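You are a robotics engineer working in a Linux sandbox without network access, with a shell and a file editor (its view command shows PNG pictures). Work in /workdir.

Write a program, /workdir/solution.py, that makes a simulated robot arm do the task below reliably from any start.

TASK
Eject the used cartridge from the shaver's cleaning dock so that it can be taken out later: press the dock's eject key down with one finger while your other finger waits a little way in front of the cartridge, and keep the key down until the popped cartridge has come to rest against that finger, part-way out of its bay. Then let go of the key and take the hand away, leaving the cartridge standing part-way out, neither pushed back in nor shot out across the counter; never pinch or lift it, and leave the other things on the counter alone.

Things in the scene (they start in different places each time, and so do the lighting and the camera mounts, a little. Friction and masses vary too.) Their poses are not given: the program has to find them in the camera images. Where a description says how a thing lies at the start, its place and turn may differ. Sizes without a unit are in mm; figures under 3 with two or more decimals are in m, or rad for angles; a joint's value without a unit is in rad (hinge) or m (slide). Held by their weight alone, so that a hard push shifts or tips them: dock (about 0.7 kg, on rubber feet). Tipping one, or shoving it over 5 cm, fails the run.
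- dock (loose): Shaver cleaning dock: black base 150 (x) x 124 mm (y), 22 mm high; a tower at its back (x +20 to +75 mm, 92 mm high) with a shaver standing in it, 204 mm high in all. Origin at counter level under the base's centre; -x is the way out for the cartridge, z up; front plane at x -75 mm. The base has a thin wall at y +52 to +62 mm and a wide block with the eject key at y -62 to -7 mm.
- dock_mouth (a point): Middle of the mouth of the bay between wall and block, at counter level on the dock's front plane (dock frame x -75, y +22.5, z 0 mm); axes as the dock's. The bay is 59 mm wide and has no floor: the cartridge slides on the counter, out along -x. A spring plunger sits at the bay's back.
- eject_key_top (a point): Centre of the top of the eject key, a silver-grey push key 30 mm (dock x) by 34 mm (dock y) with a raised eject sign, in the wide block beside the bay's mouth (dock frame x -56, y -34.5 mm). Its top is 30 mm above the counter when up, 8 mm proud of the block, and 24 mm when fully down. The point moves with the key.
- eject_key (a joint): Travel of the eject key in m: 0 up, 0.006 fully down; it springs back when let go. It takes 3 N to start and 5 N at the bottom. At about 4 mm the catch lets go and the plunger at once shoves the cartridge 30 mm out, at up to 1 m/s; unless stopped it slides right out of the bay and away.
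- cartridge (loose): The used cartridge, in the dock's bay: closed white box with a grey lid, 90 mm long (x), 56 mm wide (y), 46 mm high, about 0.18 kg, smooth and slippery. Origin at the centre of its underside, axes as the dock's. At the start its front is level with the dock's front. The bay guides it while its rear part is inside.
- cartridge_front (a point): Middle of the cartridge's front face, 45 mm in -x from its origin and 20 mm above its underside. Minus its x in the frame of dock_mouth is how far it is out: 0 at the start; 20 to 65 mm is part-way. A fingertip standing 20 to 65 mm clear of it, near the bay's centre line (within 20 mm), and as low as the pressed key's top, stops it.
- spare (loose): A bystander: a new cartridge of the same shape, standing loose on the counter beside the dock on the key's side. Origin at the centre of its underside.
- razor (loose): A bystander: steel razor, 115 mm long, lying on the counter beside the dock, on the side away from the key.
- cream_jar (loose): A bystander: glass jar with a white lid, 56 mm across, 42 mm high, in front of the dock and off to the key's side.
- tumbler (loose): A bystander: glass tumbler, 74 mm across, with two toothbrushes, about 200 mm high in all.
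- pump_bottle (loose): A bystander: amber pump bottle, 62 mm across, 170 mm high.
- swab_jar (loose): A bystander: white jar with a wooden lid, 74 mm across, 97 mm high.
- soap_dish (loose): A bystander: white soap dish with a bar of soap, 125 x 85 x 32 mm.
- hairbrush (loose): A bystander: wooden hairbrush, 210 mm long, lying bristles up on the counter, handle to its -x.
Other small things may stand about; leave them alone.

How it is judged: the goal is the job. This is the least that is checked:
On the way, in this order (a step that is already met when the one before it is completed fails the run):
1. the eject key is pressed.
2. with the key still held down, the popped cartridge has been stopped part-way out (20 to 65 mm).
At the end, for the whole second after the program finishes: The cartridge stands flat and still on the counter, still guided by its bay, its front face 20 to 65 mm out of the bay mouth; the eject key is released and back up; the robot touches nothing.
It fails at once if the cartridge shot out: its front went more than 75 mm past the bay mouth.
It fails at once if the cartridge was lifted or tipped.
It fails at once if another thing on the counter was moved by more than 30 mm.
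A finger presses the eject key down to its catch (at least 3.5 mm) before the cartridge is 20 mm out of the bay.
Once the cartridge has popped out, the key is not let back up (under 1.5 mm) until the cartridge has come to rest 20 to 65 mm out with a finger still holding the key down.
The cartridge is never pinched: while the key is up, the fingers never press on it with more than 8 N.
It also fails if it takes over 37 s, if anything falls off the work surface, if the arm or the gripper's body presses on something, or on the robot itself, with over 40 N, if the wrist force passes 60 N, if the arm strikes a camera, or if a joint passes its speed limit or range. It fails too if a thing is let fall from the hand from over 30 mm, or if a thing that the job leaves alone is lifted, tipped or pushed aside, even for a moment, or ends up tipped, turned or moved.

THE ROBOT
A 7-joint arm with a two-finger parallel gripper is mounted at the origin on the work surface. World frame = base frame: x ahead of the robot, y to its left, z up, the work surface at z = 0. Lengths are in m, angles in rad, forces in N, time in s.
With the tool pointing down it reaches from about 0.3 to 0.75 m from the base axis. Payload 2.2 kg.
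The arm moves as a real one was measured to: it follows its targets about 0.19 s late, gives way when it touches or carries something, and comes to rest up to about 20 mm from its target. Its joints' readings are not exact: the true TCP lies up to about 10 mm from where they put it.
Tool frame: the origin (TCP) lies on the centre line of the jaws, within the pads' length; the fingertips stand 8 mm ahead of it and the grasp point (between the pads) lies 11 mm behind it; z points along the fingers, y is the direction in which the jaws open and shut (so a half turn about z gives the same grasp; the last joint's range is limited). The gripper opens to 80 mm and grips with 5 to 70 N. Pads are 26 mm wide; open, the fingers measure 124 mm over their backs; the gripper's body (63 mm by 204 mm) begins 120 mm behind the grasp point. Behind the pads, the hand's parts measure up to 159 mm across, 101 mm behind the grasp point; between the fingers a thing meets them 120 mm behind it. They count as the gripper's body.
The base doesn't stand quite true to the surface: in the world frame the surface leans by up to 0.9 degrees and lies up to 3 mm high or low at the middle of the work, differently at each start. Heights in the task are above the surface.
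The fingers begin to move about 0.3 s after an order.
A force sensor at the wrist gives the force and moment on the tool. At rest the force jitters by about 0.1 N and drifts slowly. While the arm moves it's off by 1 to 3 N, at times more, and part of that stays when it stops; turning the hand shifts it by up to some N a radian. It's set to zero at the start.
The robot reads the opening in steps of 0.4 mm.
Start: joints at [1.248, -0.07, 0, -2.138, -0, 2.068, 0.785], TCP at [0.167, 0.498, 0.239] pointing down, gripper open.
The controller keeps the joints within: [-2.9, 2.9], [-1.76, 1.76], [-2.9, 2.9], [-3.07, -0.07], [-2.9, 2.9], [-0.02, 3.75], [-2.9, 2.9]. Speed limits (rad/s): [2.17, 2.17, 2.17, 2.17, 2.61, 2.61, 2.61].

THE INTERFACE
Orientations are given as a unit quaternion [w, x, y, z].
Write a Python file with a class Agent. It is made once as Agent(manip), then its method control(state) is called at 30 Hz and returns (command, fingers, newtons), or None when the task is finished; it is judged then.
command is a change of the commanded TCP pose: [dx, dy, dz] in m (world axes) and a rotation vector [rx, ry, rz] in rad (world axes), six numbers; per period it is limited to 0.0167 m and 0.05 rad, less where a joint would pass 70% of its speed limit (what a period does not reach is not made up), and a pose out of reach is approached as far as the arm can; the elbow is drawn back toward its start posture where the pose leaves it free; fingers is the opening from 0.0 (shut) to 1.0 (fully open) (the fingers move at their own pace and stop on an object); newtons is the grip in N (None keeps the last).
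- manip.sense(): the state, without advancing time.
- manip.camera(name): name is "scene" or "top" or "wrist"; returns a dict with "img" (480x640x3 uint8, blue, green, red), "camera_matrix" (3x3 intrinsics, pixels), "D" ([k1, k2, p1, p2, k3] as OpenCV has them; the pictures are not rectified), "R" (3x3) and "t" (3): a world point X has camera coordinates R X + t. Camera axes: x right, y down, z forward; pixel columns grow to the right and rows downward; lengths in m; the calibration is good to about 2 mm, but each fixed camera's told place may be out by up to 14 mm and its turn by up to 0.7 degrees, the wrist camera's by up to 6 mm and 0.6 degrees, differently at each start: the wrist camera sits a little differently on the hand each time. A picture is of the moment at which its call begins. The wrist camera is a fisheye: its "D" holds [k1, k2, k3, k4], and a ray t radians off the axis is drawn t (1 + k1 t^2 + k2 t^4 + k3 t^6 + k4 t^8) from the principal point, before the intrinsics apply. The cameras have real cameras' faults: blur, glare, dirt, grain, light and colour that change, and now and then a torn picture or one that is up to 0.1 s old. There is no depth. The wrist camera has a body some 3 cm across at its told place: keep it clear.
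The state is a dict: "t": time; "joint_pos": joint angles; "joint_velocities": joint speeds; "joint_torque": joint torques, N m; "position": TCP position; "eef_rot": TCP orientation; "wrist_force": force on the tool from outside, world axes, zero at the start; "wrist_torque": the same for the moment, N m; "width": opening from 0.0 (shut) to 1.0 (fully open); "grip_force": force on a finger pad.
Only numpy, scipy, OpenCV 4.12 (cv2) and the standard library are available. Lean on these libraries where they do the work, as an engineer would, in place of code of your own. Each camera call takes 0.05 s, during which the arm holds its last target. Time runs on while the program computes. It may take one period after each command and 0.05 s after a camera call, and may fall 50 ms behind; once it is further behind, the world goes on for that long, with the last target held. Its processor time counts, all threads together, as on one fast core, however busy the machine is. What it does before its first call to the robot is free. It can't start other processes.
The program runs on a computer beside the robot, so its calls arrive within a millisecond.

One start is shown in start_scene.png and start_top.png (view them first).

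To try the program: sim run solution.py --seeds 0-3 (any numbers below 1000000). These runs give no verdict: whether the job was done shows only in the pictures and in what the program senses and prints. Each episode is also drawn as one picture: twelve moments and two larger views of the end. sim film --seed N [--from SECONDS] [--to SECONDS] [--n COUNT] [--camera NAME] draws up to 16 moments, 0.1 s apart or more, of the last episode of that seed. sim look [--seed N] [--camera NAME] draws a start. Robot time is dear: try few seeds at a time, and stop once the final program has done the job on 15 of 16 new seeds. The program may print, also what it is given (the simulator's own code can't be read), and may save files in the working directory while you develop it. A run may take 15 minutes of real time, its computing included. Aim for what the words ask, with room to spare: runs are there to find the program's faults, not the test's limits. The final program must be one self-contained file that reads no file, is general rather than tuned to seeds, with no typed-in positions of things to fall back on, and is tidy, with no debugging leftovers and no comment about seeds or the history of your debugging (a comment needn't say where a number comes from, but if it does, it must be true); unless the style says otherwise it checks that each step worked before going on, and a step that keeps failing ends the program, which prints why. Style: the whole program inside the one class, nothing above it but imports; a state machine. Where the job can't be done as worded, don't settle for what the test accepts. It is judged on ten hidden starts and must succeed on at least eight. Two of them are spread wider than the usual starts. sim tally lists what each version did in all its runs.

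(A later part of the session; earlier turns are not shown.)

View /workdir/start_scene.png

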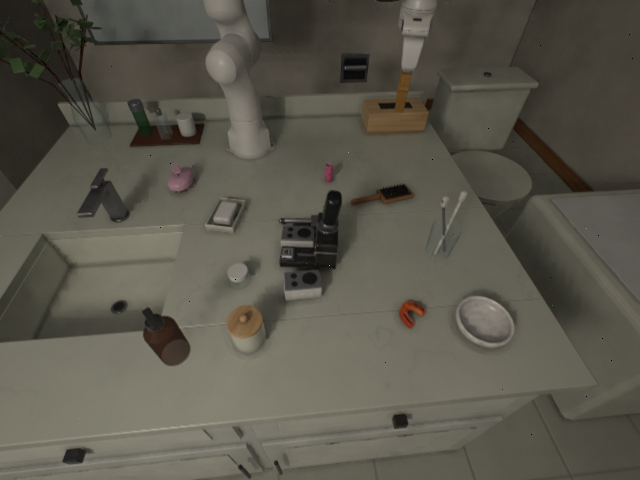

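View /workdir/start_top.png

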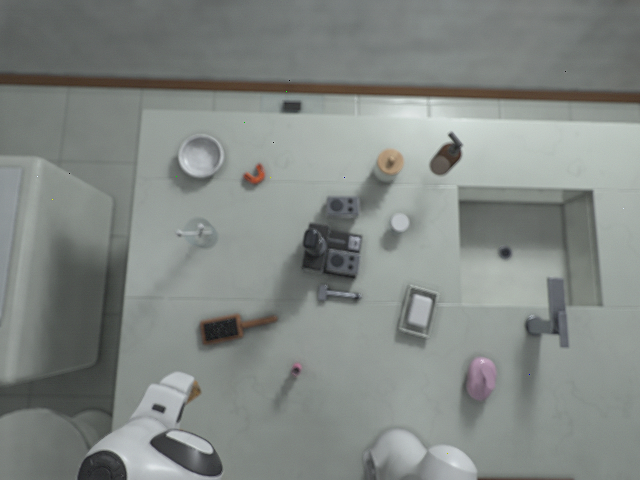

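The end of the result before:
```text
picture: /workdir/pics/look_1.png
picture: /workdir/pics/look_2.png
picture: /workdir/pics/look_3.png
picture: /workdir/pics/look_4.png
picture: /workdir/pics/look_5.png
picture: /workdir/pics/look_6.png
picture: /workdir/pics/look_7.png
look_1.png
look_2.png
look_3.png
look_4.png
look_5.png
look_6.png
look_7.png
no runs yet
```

```bash
cd /workdir; python3 -c "
import cv2,numpy as np
I=[cv2.imread(f'pics/look_{i}.png') for i in range(1,7)]
print(I[0].shape)
cv2.imwrite('m.png',np.vstack([np.hstack(I[:3]),np.hstack(I[3:])]))"
```

View /workdir/m.png

View /workdir/pics/look_7.png

```text
(480, 640, 3)
```

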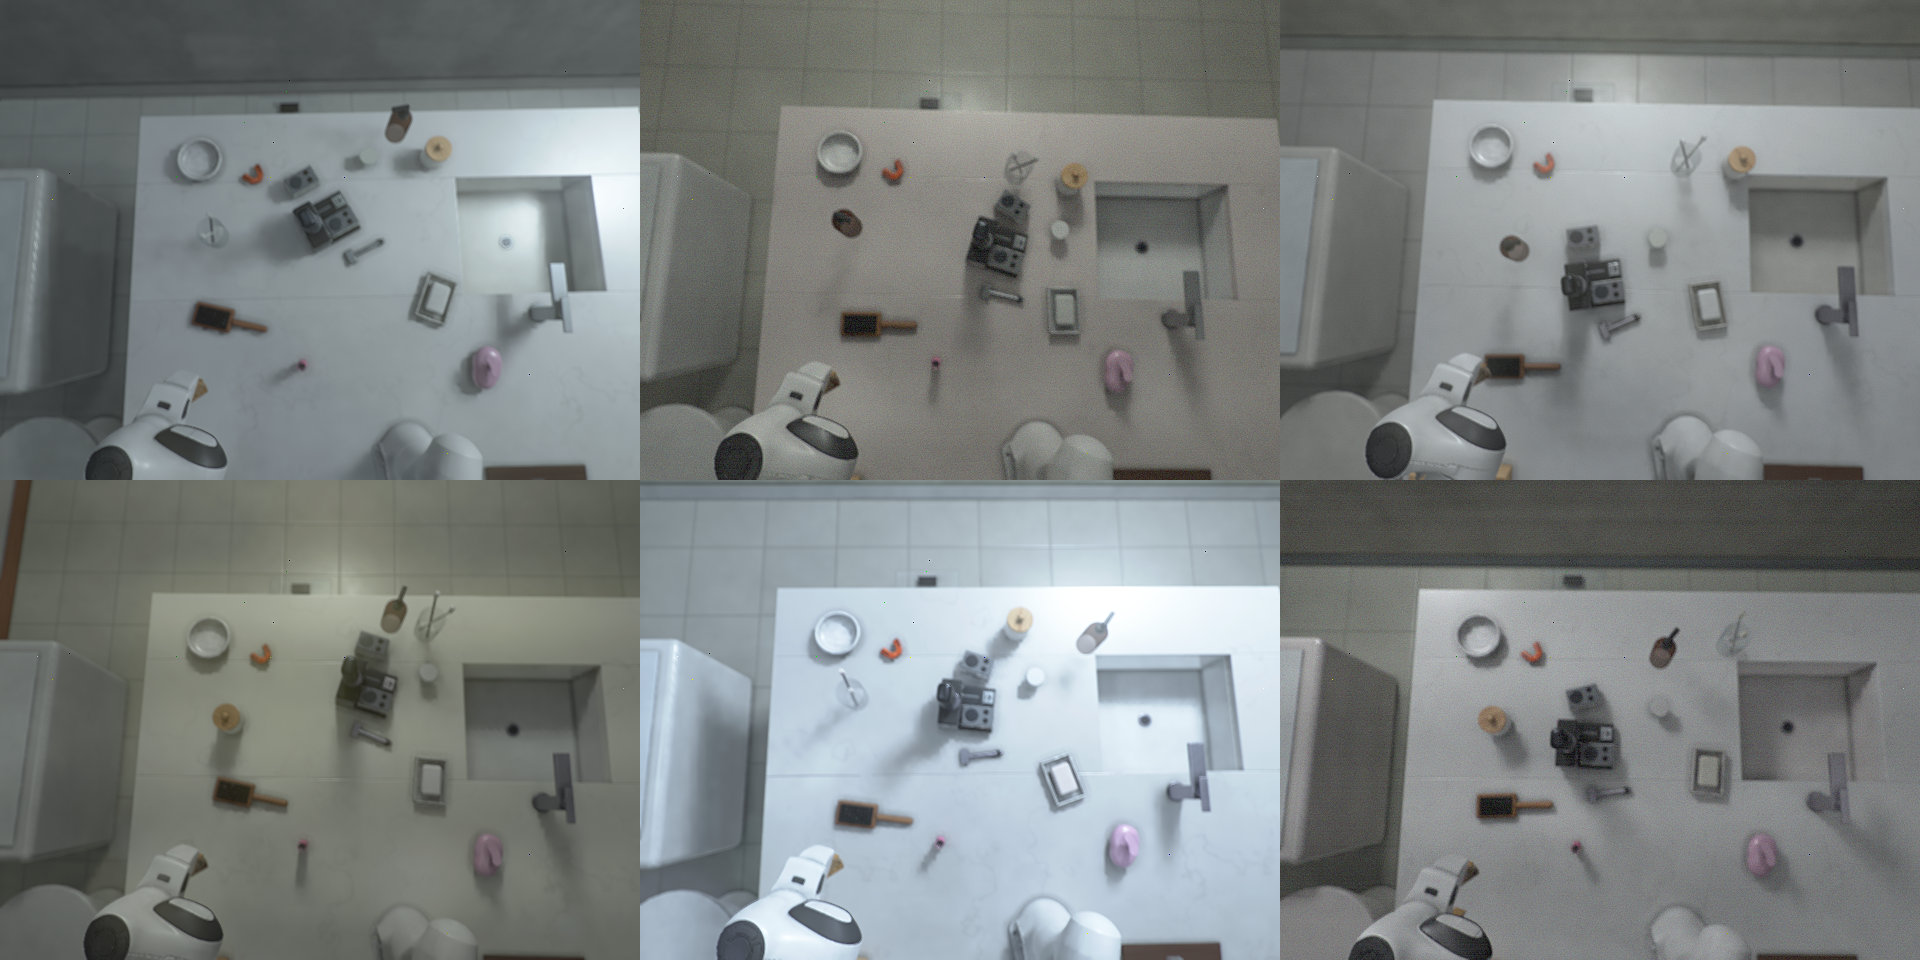

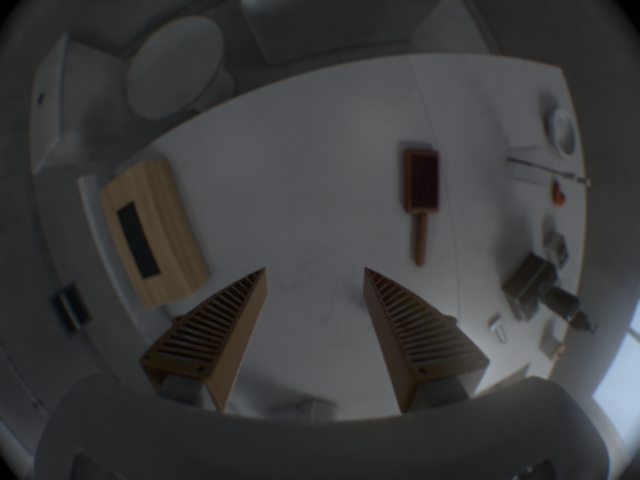

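```bash
cd /workdir; mkdir -p data; cat > grab.py <<'E'
import pickle, time, numpy as np
class Agent:
    def __init__(s,m): s.m=m
    def control(s,st):
        d={n:s.m.camera(n) for n in("top","scene","wrist")}; d['st']=st
        tag=str(int(abs(d['top']['t'][0])*1e7))
        pickle.dump(d,open(f'/workdir/data/g_{tag}.pkl','wb')); print(tag)
        return None
E
time sim run grab.py --seeds 0-5; ls data
```

```text
seed 0: ran (1.45 s)
  peaks (forces smoothed over 0.04 s; joint_speed as a share of its limit): {'wrist_N': 0.04, 'joint_speed': 0.0}
  printed:
    2190689
seed 1: ran (1.45 s)
  peaks (forces smoothed over 0.04 s; joint_speed as a share of its limit): {'wrist_N': 0.05, 'joint_speed': 0.0}
  printed:
    2472908
seed 2: ran (1.45 s)
  peaks (forces smoothed over 0.04 s; joint_speed as a share of its limit): {'wrist_N': 0.04, 'joint_speed': 0.0}
  printed:
    2068806
seed 3: ran (1.45 s)
  peaks (forces smoothed over 0.04 s; joint_speed as a share of its limit): {'wrist_N': 0.03, 'joint_speed': 0.0}
  printed:
    2201432
seed 4: ran (1.45 s)
  peaks (forces smoothed over 0.04 s; joint_speed as a share of its limit): {'wrist_N': 0.04, 'joint_speed': 0.0}
  printed:
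    2305469
seed 5: ran (1.45 s)
  peaks (forces smoothed over 0.04 s; joint_speed as a share of its limit): {'wrist_N': 0.03, 'joint_speed': 0.0}
  printed:
    2263573
6 run
g_2068806.pkl
g_2190689.pkl
g_2201432.pkl
g_2263573.pkl
g_2305469.pkl
g_2472908.pkl

real	0m6.515s
user	0m0.017s
sys	0m0.013s
```

```bash
cd /workdir; i=0; for t in 2190689 2472908 2068806 2201432 2305469 2263573; do mv data/g_$t.pkl data/s$i.pkl; i=$((i+1)); done
cat > v.py <<'E'
import pickle,numpy as np,cv2
from scipy.spatial.transform import Rotation as Ro
np.set_printoptions(precision=4,suppress=True)
T=[]
for i in range(6):
    d=pickle.load(open(f'data/s{i}.pkl','rb')); st=d['st']
    if i==0: print(st)
    for n in('top','scene','wrist'):
        c=d[n]; 
        if i<2: print(n,c['camera_matrix'].ravel(),c['D'],-c['R'].T@c['t'],c['R'].ravel())
    Rt=Ro.from_quat(st['eef_rot'],scalar_first=True).as_matrix()
    print('cam in tool',Rt.T@(-c['R'].T@c['t']-st['position']),(Rt.T@c['R'].T).ravel())
    row=[]
    for n in('top','scene'):
        c=d[n]
        X,Y=np.meshgrid(np.arange(.72,.36,-.001)[:360],np.arange(.28,-.08,-.001)[:360],indexing='ij')
        P=np.stack([X,Y,X*0+.03],-1).reshape(-1,3)
        uv=cv2.projectPoints(P,cv2.Rodrigues(c['R'])[0],c['t'],c['camera_matrix'],np.array(c['D']))[0].reshape(360,360,2).astype('f4')
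        row.append(cv2.remap(c['img'],uv,None,cv2.INTER_CUBIC))
    T.append(np.vstack(row))
print(Rt)
cv2.imwrite('m.png',np.hstack(T[:5]))
E
python3 v.py
```

View /workdir/m.png

```text
{'t': 0.0, 'joint_pos': array([ 1.248 , -0.0664,  0.    , -2.1373, -0.    ,  2.068 ,  0.785 ]), 'joint_velocities': array([-0.0034, -0.0014, -0.0028,  0.0006,  0.0019,  0.0053,  0.0005]), 'joint_torque': array([ -0.0827, -28.5519,  -0.1511,  22.8055,   0.5553,   2.4339,
        -0.0362]), 'position': array([0.1665, 0.4979, 0.2375]), 'eef_rot': array([ 0.0008,  0.8115,  0.5843, -0.0012]), 'wrist_force': array([0., 0., 0.]), 'wrist_torque': array([-0.0019, -0.0012, -0.0028]), 'grip_force': 0.0, 'width': 1.0010683229813664}
top [427.825   0.    319.84    0.    427.825 239.305   0.      0.      1.   ] [0. 0. 0. 0. 0.] [0.3768 0.2058 1.1833] [-0.013  -0.9999 -0.0071 -0.9872  0.014  -0.1586  0.1587  0.005  -0.9873]
scene [332.1333   0.     319.5      0.     332.1333 239.5      0.       0.
   1.    ] [0.0016 0.     0.     0.     0.    ] [1.1385 0.1345 0.7315] [ 0.1324  0.991   0.0179  0.7397 -0.0868 -0.6673 -0.6598  0.1016 -0.7446]
wrist [247.504   0.    319.032   0.    247.604 242.932   0.      0.      1.   ] [-0.0203 -0.0004 -0.0003 -0.0003] [0.1935 0.5784 0.4141] [ 0.9485 -0.3169  0.0002 -0.3042 -0.9103  0.2807 -0.0888 -0.2663 -0.9598]
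cam in tool [ 0.0844  0.     -0.1768] [ 0.0003 -0.9606 -0.278   1.      0.0003  0.0003 -0.0002 -0.278   0.9606]
top [427.825   0.    319.84    0.    427.825 239.305   0.      0.      1.   ] [0. 0. 0. 0. 0.] [0.364  0.2302 1.1977] [-0.0197 -0.9998 -0.0083 -0.9876  0.0208 -0.1558  0.156   0.0051 -0.9877]
scene [332.1333   0.     319.5      0.     332.1333 239.5      0.       0.
   1.    ] [0.0016 0.     0.     0.     0.    ] [1.153  0.1221 0.6762] [ 0.1756  0.9844  0.0078  0.7102 -0.1211 -0.6935 -0.6818  0.1273 -0.7204]
wrist [247.504   0.    319.032   0.    247.604 242.932   0.      0.      1.   ] [-0.0203 -0.0004 -0.0003 -0.0003] [0.1935 0.5784 0.4141] [ 0.9485 -0.3169  0.0002 -0.3042 -0.9103  0.2807 -0.0888 -0.2663 -0.9598]
cam in tool [ 0.0844  0.     -0.1768] [ 0.0003 -0.9606 -0.278   1.      0.0003  0.0003 -0.0002 -0.278   0.9606]
cam in tool [ 0.0844  0.     -0.1768] [ 0.0003 -0.9606 -0.278   1.      0.0003  0.0003 -0.0002 -0.278   0.9606]
cam in tool [ 0.0844  0.     -0.1768] [ 0.0003 -0.9606 -0.278   1.      0.0003  0.0003 -0.0002 -0.278   0.9606]
cam in tool [ 0.0844  0.     -0.1768] [ 0.0003 -0.9606 -0.278   1.      0.0003  0.0003 -0.0002 -0.278   0.9606]
cam in tool [ 0.0844  0.     -0.1768] [ 0.0003 -0.9606 -0.278   1.      0.0003  0.0003 -0.0002 -0.278   0.9606]
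[[ 0.3172  0.9484 -0.0009]
 [ 0.9483 -0.3172 -0.0027]
 [-0.0029  0.     -1.    ]]
```

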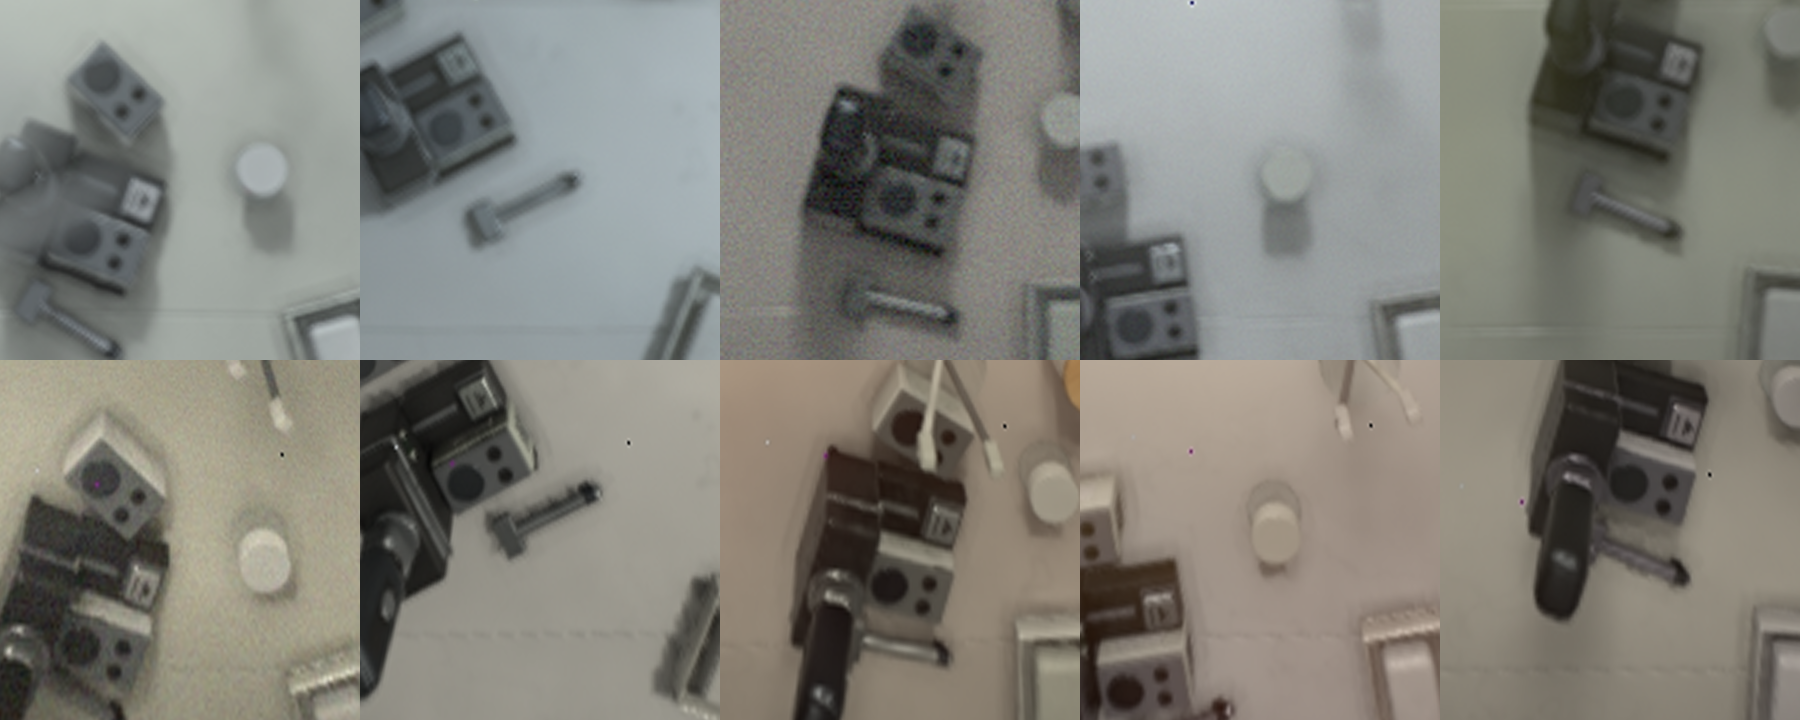

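```bash
cd /workdir; cat > coarse.py <<'E'
import pickle,numpy as np,cv2,time
def rot(a): return np.array([[np.cos(a),-np.sin(a)],[np.sin(a),np.cos(a)]])
S=.003; X0=np.array([.25,-.25]); N=(200,270)
def rect(c,z):
    X,Y=np.meshgrid(X0[0]+S*np.arange(N[0]),X0[1]+S*np.arange(N[1]),indexing='ij')
    P=np.stack([X,Y,X*0+z],-1)@c['R'].T+c['t']; uv=(P/P[...,2:])@c['camera_matrix'].T
    g=cv2.cvtColor(cv2.medianBlur(c['img'],3),cv2.COLOR_BGR2GRAY).astype('f4')
    return cv2.remap(g,uv[...,:2].astype('f4'),None,cv2.INTER_LINEAR,borderMode=cv2.BORDER_REPLICATE)
def tmpl(a,n=30):
    u=np.stack(np.meshgrid(np.arange(-n,n+1),np.arange(-n,n+1),indexing='ij'),-1)*S*1000
    p=u@rot(a)+[-30,0]; x,y=p[...,0],p[...,1]
    t=np.full(x.shape,1.,'f4')
    t[(abs(x)<75)&(abs(y)<62)]=.25
    t[(abs(x+30)<45)&(abs(y-22.5)<28)]=.6
    t[(abs(x+56)<15)&(abs(y+34.5)<17)]=.85
    for cx,cy,r in((-15,22.5,17),(-54,9.5,7),(-54,35.5,7)): t[np.hypot(x-cx,y-cy)<r]=.33
    return cv2.GaussianBlur(t,(0,0),.9),((x>-88)&(x<20)&(abs(y)<70)).astype('f4'),((x>-74)&(x<18)&(abs(y)<58)).astype('f4')
def find(c):
    g=rect(c,.036); R=[]
    for a in np.radians(np.arange(0,360,6)):
        t,m,m2=tmpl(a)
        r=sum(np.nan_to_num(cv2.matchTemplate(g,t,cv2.TM_CCOEFF_NORMED,mask=k),posinf=0,neginf=0) for k in (m,m2))/2
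        i=np.unravel_index(r.argmax(),r.shape); R.append((r[i],a,X0+S*(np.array(i)+30)+rot(a)@[.03,0]))
    R.sort(key=lambda r:-r[0]); b=R[0]
    return b,[r for r in R if np.cos(r[1]-b[1])<.9][0][0]
if __name__=='__main__':
  for i in range(6):
    d=pickle.load(open(f'data/s{i}.pkl','rb')); t=time.process_time(); print(find(d['top']),time.process_time()-t)
E
python3 coarse.py
```

```text
((np.float32(0.6302044), np.float64(1.2566370614359172), array([0.50527051, 0.2015317 ])), np.float32(0.623509)) 0.9003745609999999
((np.float32(0.83780503), np.float64(1.9896753472735358), array([0.6007979 , 0.21840636])), np.float32(0.66627085)) 0.8338923950000001
((np.float32(0.79842466), np.float64(1.361356816555577), array([0.54123735, 0.11234443])), np.float32(0.6216528)) 0.8848100209999998
((np.float32(0.80071664), np.float64(1.7802358370342162), array([0.41176265, 0.24434443])), np.float32(0.6495709)) 0.91191741
((np.float32(0.78503644), np.float64(1.361356816555577), array([0.63423735, 0.10334443])), np.float32(0.6240784)) 0.875224191
((np.float32(0.7898222), np.float64(1.4660765716752369), array([0.57713585, 0.19683566])), np.float32(0.6324597)) 0.7860036139999993
```

```bash
cd /workdir; sed '/__main__/,$d' coarse.py > probe.py; cat >> probe.py <<'E'
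from scipy.spatial.transform import Rotation as Ro
class Agent:
    def __init__(s,m): s.m=m; s.g=s.run(); s.log=[]; s.pics=[]
    def control(s,st):
        s.st=st
        c=next(s.g,None)
        if c is None:
            pickle.dump((s.pics,s.log,s.dock),open(f'/workdir/data/p_{s.tag}.pkl','wb')); print(s.tag); return None
        s.p=s.p+c[:3]; s.R=Ro.from_rotvec(c[3:])*s.R
        s.log.append((st,s.p,s.R.as_matrix()))
        return c,1.0,None
    def go(s,p,R,T,hold):
        d=np.r_[p-s.p,(R*s.R.inv()).as_rotvec()]; n=int(T*30)
        u=np.linspace(0,1,n+1); u=np.diff(u*u*(3-2*u))
        for k in u: yield d*k
        for k in range(int(hold*30)): yield np.zeros(6)
        print(np.round((s.st['position']-p)*1000,1),np.round(np.degrees((Ro.from_quat(s.st['eef_rot'],scalar_first=True)*R.inv()).as_rotvec()),2),s.st['wrist_force'].round(1))
    def snap(s):
        st=s.m.sense(); s.pics.append((st,s.m.camera('wrist'),s.m.camera('scene')))
    def run(s):
        s.p=s.st['position'].copy(); s.R=Ro.from_quat(s.st['eef_rot'],scalar_first=True)
        c=s.m.camera('top'); s.tag=str(int(abs(c['t'][0])*1e7)); s.snap()
        (_,a,xy),_=find(c); s.dock=(a,xy)
        h=xy+rot(a)@[-.091,-.008]; R=Ro.from_euler('xz',[np.pi,a+np.radians(53)])
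        yield from s.go(s.p+[0,0,.05],s.R,.5,0)
        yield from s.go(np.r_[h,.28],R,2.5,.6); s.snap()
        for z in(.17,.12,.08):
            yield from s.go(np.r_[h,z],R,1,.8); s.snap()
E
sim run probe.py --seeds 0-2
```

```text
seed 0: ran (11.45 s, 0.6 s of it while the program computed)
  peaks (forces smoothed over 0.04 s; joint_speed as a share of its limit): {'wrist_N': 1.08, 'joint_speed': 0.43}
  printed:
    [  1.5   4.5 -27. ] [ 0.31 -0.1   0.  ] [-0.4  0.3 -0.2]
    [-6.3 -1.8 -1.9] [-0.38  0.4  -0.63] [-5.7 -1.7  0.1]
    [-2.8 -2.6 -0. ] [-1.01  1.22 -0.61] [-5.8 -1.5  0.2]
    [-2.7 -2.3  0.7] [-0.94  1.21 -0.57] [-5.7 -1.3  0.3]
    [-2.6 -1.9  0.6] [-0.86  1.22 -0.53] [-5.8 -1.7  0.2]
    2190689
seed 1: ran (11.52 s, 0.68 s of it while the program computed)
  peaks (forces smoothed over 0.04 s; joint_speed as a share of its limit): {'wrist_N': 1.09, 'joint_speed': 0.65}
  printed:
    [  1.5   4.4 -27. ] [ 0.31 -0.1  -0.  ] [0.4 0.5 0.4]
    [-0.9  2.5 -4.7] [ 0.31 -0.17 -0.69] [0.7 6.2 0.3]
    [-2.9  1.4 -4.2] [0.15 1.75 0.16] [ 0.7  6.6 -0.2]
    [-3.5  1.  -1.6] [0.27 1.7  0.83] [0.7 6.5 0.2]
    [-3.6  0.7 -1.2] [0.22 1.68 0.81] [0.8 6.8 0.2]
    2472908
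seed 2: ran (11.54 s, 0.69 s of it while the program computed)
  peaks (forces smoothed over 0.04 s; joint_speed as a share of its limit): {'wrist_N': 1.1, 'joint_speed': 0.5}
  printed:
    [  1.5   4.5 -27. ] [ 0.31 -0.1  -0.  ] [ 0.1 -0.6 -1.5]
    [-5.5 -0.5 -2.3] [-0.33  0.3  -0.65] [ 0.1  1.6 -0.1]
    [-3.6 -2.1 -1.1] [-0.84  1.55 -0.63] [-0.   1.5  0.1]
    [-3.4 -1.4  0.1] [-0.62  1.51 -0.59] [-0.1  1.6 -0. ]
    [-3.2 -1.2  0.1] [-0.56  1.49 -0.55] [-0.1  1.5 -0. ]
    2068806
seed 0 drawn, picture: /workdir/pics/film_9_0.png
seed 1 drawn, picture: /workdir/pics/film_9_1.png
seed 2 drawn, picture: /workdir/pics/film_9_2.png
3 run
```

```bash
cd /workdir; i=0; for t in 2190689 2472908 2068806; do mv data/p_$t.pkl data/p$i.pkl; i=$((i+1)); done
python3 -c "
import pickle,cv2,numpy as np
R=[]
for i in range(3):
    p=pickle.load(open(f'data/p{i}.pkl','rb'))[0]
    R.append(np.hstack([p[2][1]['img'],p[4][1]['img'],p[4][2]['img']]))
cv2.imwrite('m.png',np.vstack(R))
p=pickle.load(open(f'data/p1.pkl','rb'))[0]
cv2.imwrite('m2.png',cv2.resize((255*(p[4][1]['img'][60:360,140:540]/255)**.6).astype('u1'),None,fx=4,fy=4,interpolation=cv2.INTER_CUBIC))"
```

View /workdir/m.png

View /workdir/m2.png

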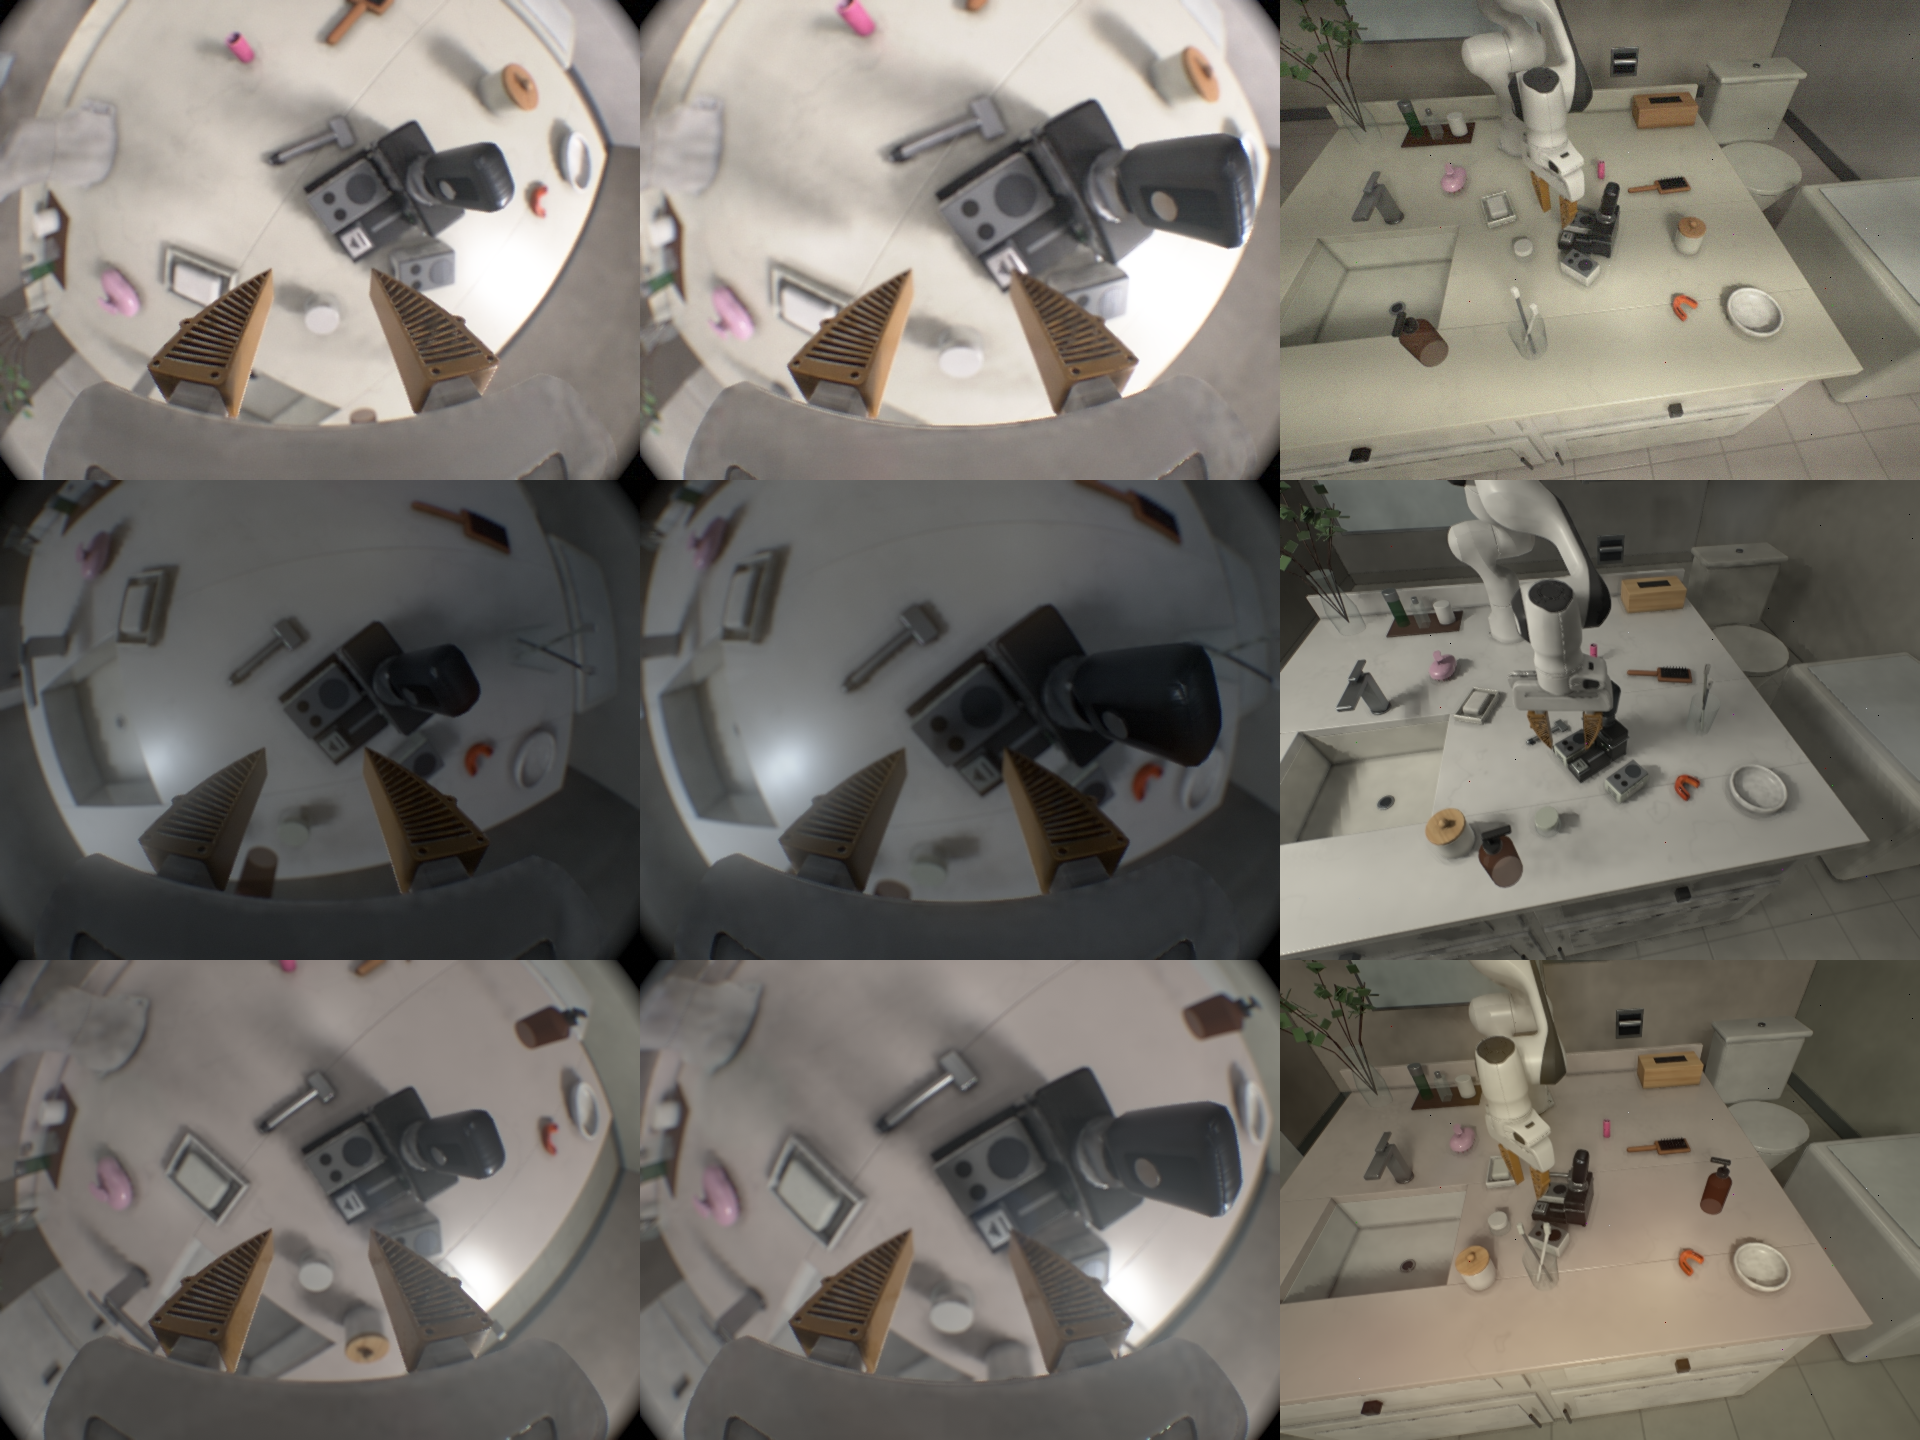

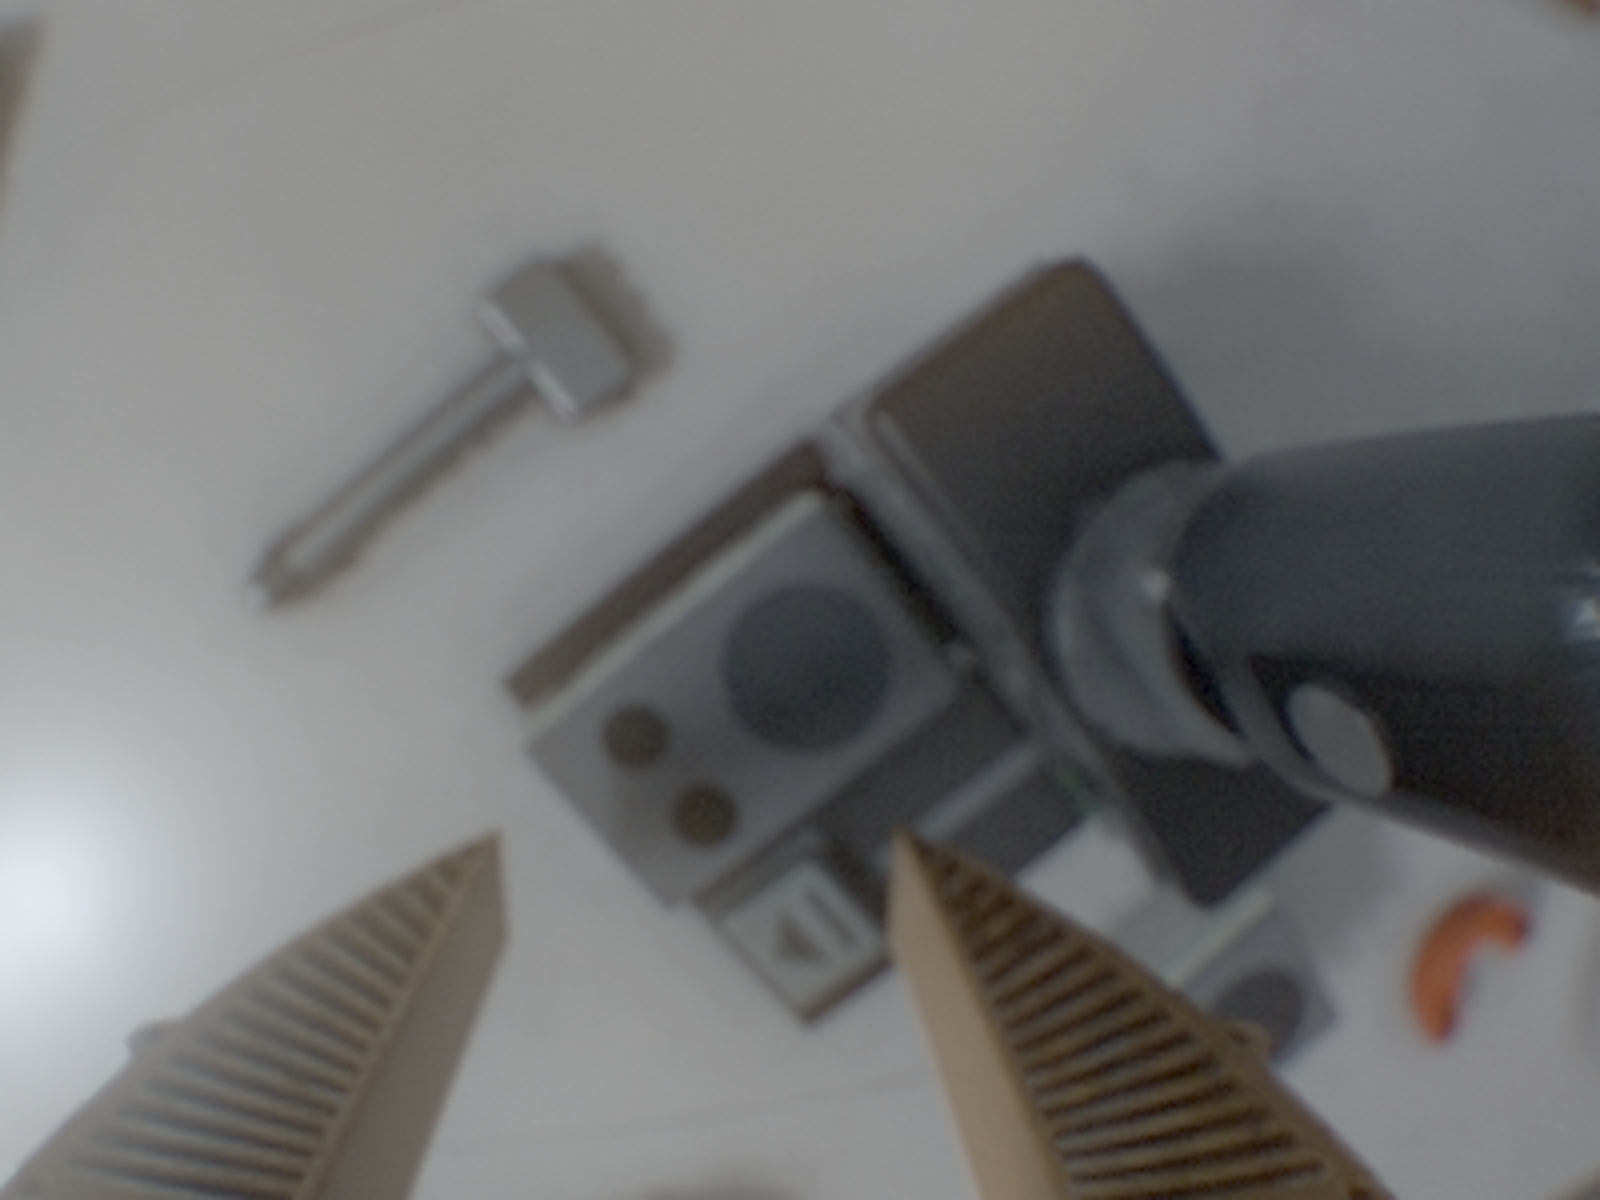

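```bash
cd /workdir; cat > v2.py <<'E'
import pickle,numpy as np,cv2
from scipy.spatial.transform import Rotation as Ro
from coarse import rot
def proj(c,P):
    Q=P.reshape(-1,3)@c['R'].T+c['t']
    return cv2.fisheye.distortPoints((Q[:,:2]/Q[:,2:])[None],c['camera_matrix'],np.array(c['D']))[0].reshape(P.shape[:-1]+(2,))
T=[];U=[]
for i in range(6):
    d=pickle.load(open(f'data/s{i}.pkl','rb')); st=d['st']; c=d['wrist']
    Rt=Ro.from_quat(st['eef_rot'],scalar_first=True).as_matrix()
    f=cv2.GaussianBlur(c['img'].astype('f4'),(0,0),.8); o=(f[...,2]-f[...,0])/(f[...,2]+f[...,0]+10)
    im=c['img'][250:430,130:510]; im=cv2.resize((255*(im/im.max())**.7).astype('u1'),None,fx=2.5,fy=2.5,interpolation=cv2.INTER_CUBIC)
    for sy in(-1,1):
      for sx in(-1,1):
        for z in range(8,-100,-10):
            u=(proj(c,st['position']+Rt@np.array([13*sx,40*sy,z])/1000)-[130,250]+.5)*2.5
            cv2.circle(im,tuple(u.astype(int)),1,(0,255,0),-1)
    T.append(np.hstack([im,cv2.cvtColor(cv2.resize(np.clip(o[250:430,130:510]*400+60,0,255).astype('u1'),None,fx=2.5,fy=2.5),8)]))
cv2.imwrite('m.png',np.vstack(T[:4]))
for i in range(3):
    p,l,(a,xy)=pickle.load(open(f'data/p{i}.pkl','rb'))
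    r=[]
    for z,k in((.046,4),(.03,3)):
        X,Y=np.meshgrid(np.arange(-100,50,.25),np.arange(75,-75,-.25))
        P=np.stack([X,Y],-1)/1000@rot(a).T+xy; P=np.dstack([P,X*0+z]); c=p[k][1]
        im=cv2.remap(c['img'],proj(c,P).astype('f4'),None,cv2.INTER_CUBIC); r.append((255*(im/im.max())**.7).astype('u1'))
    U.append(np.vstack(r))
cv2.imwrite('m2.png',np.hstack(U))
E
python3 v2.py
```

View /workdir/m.png

View /workdir/m2.png

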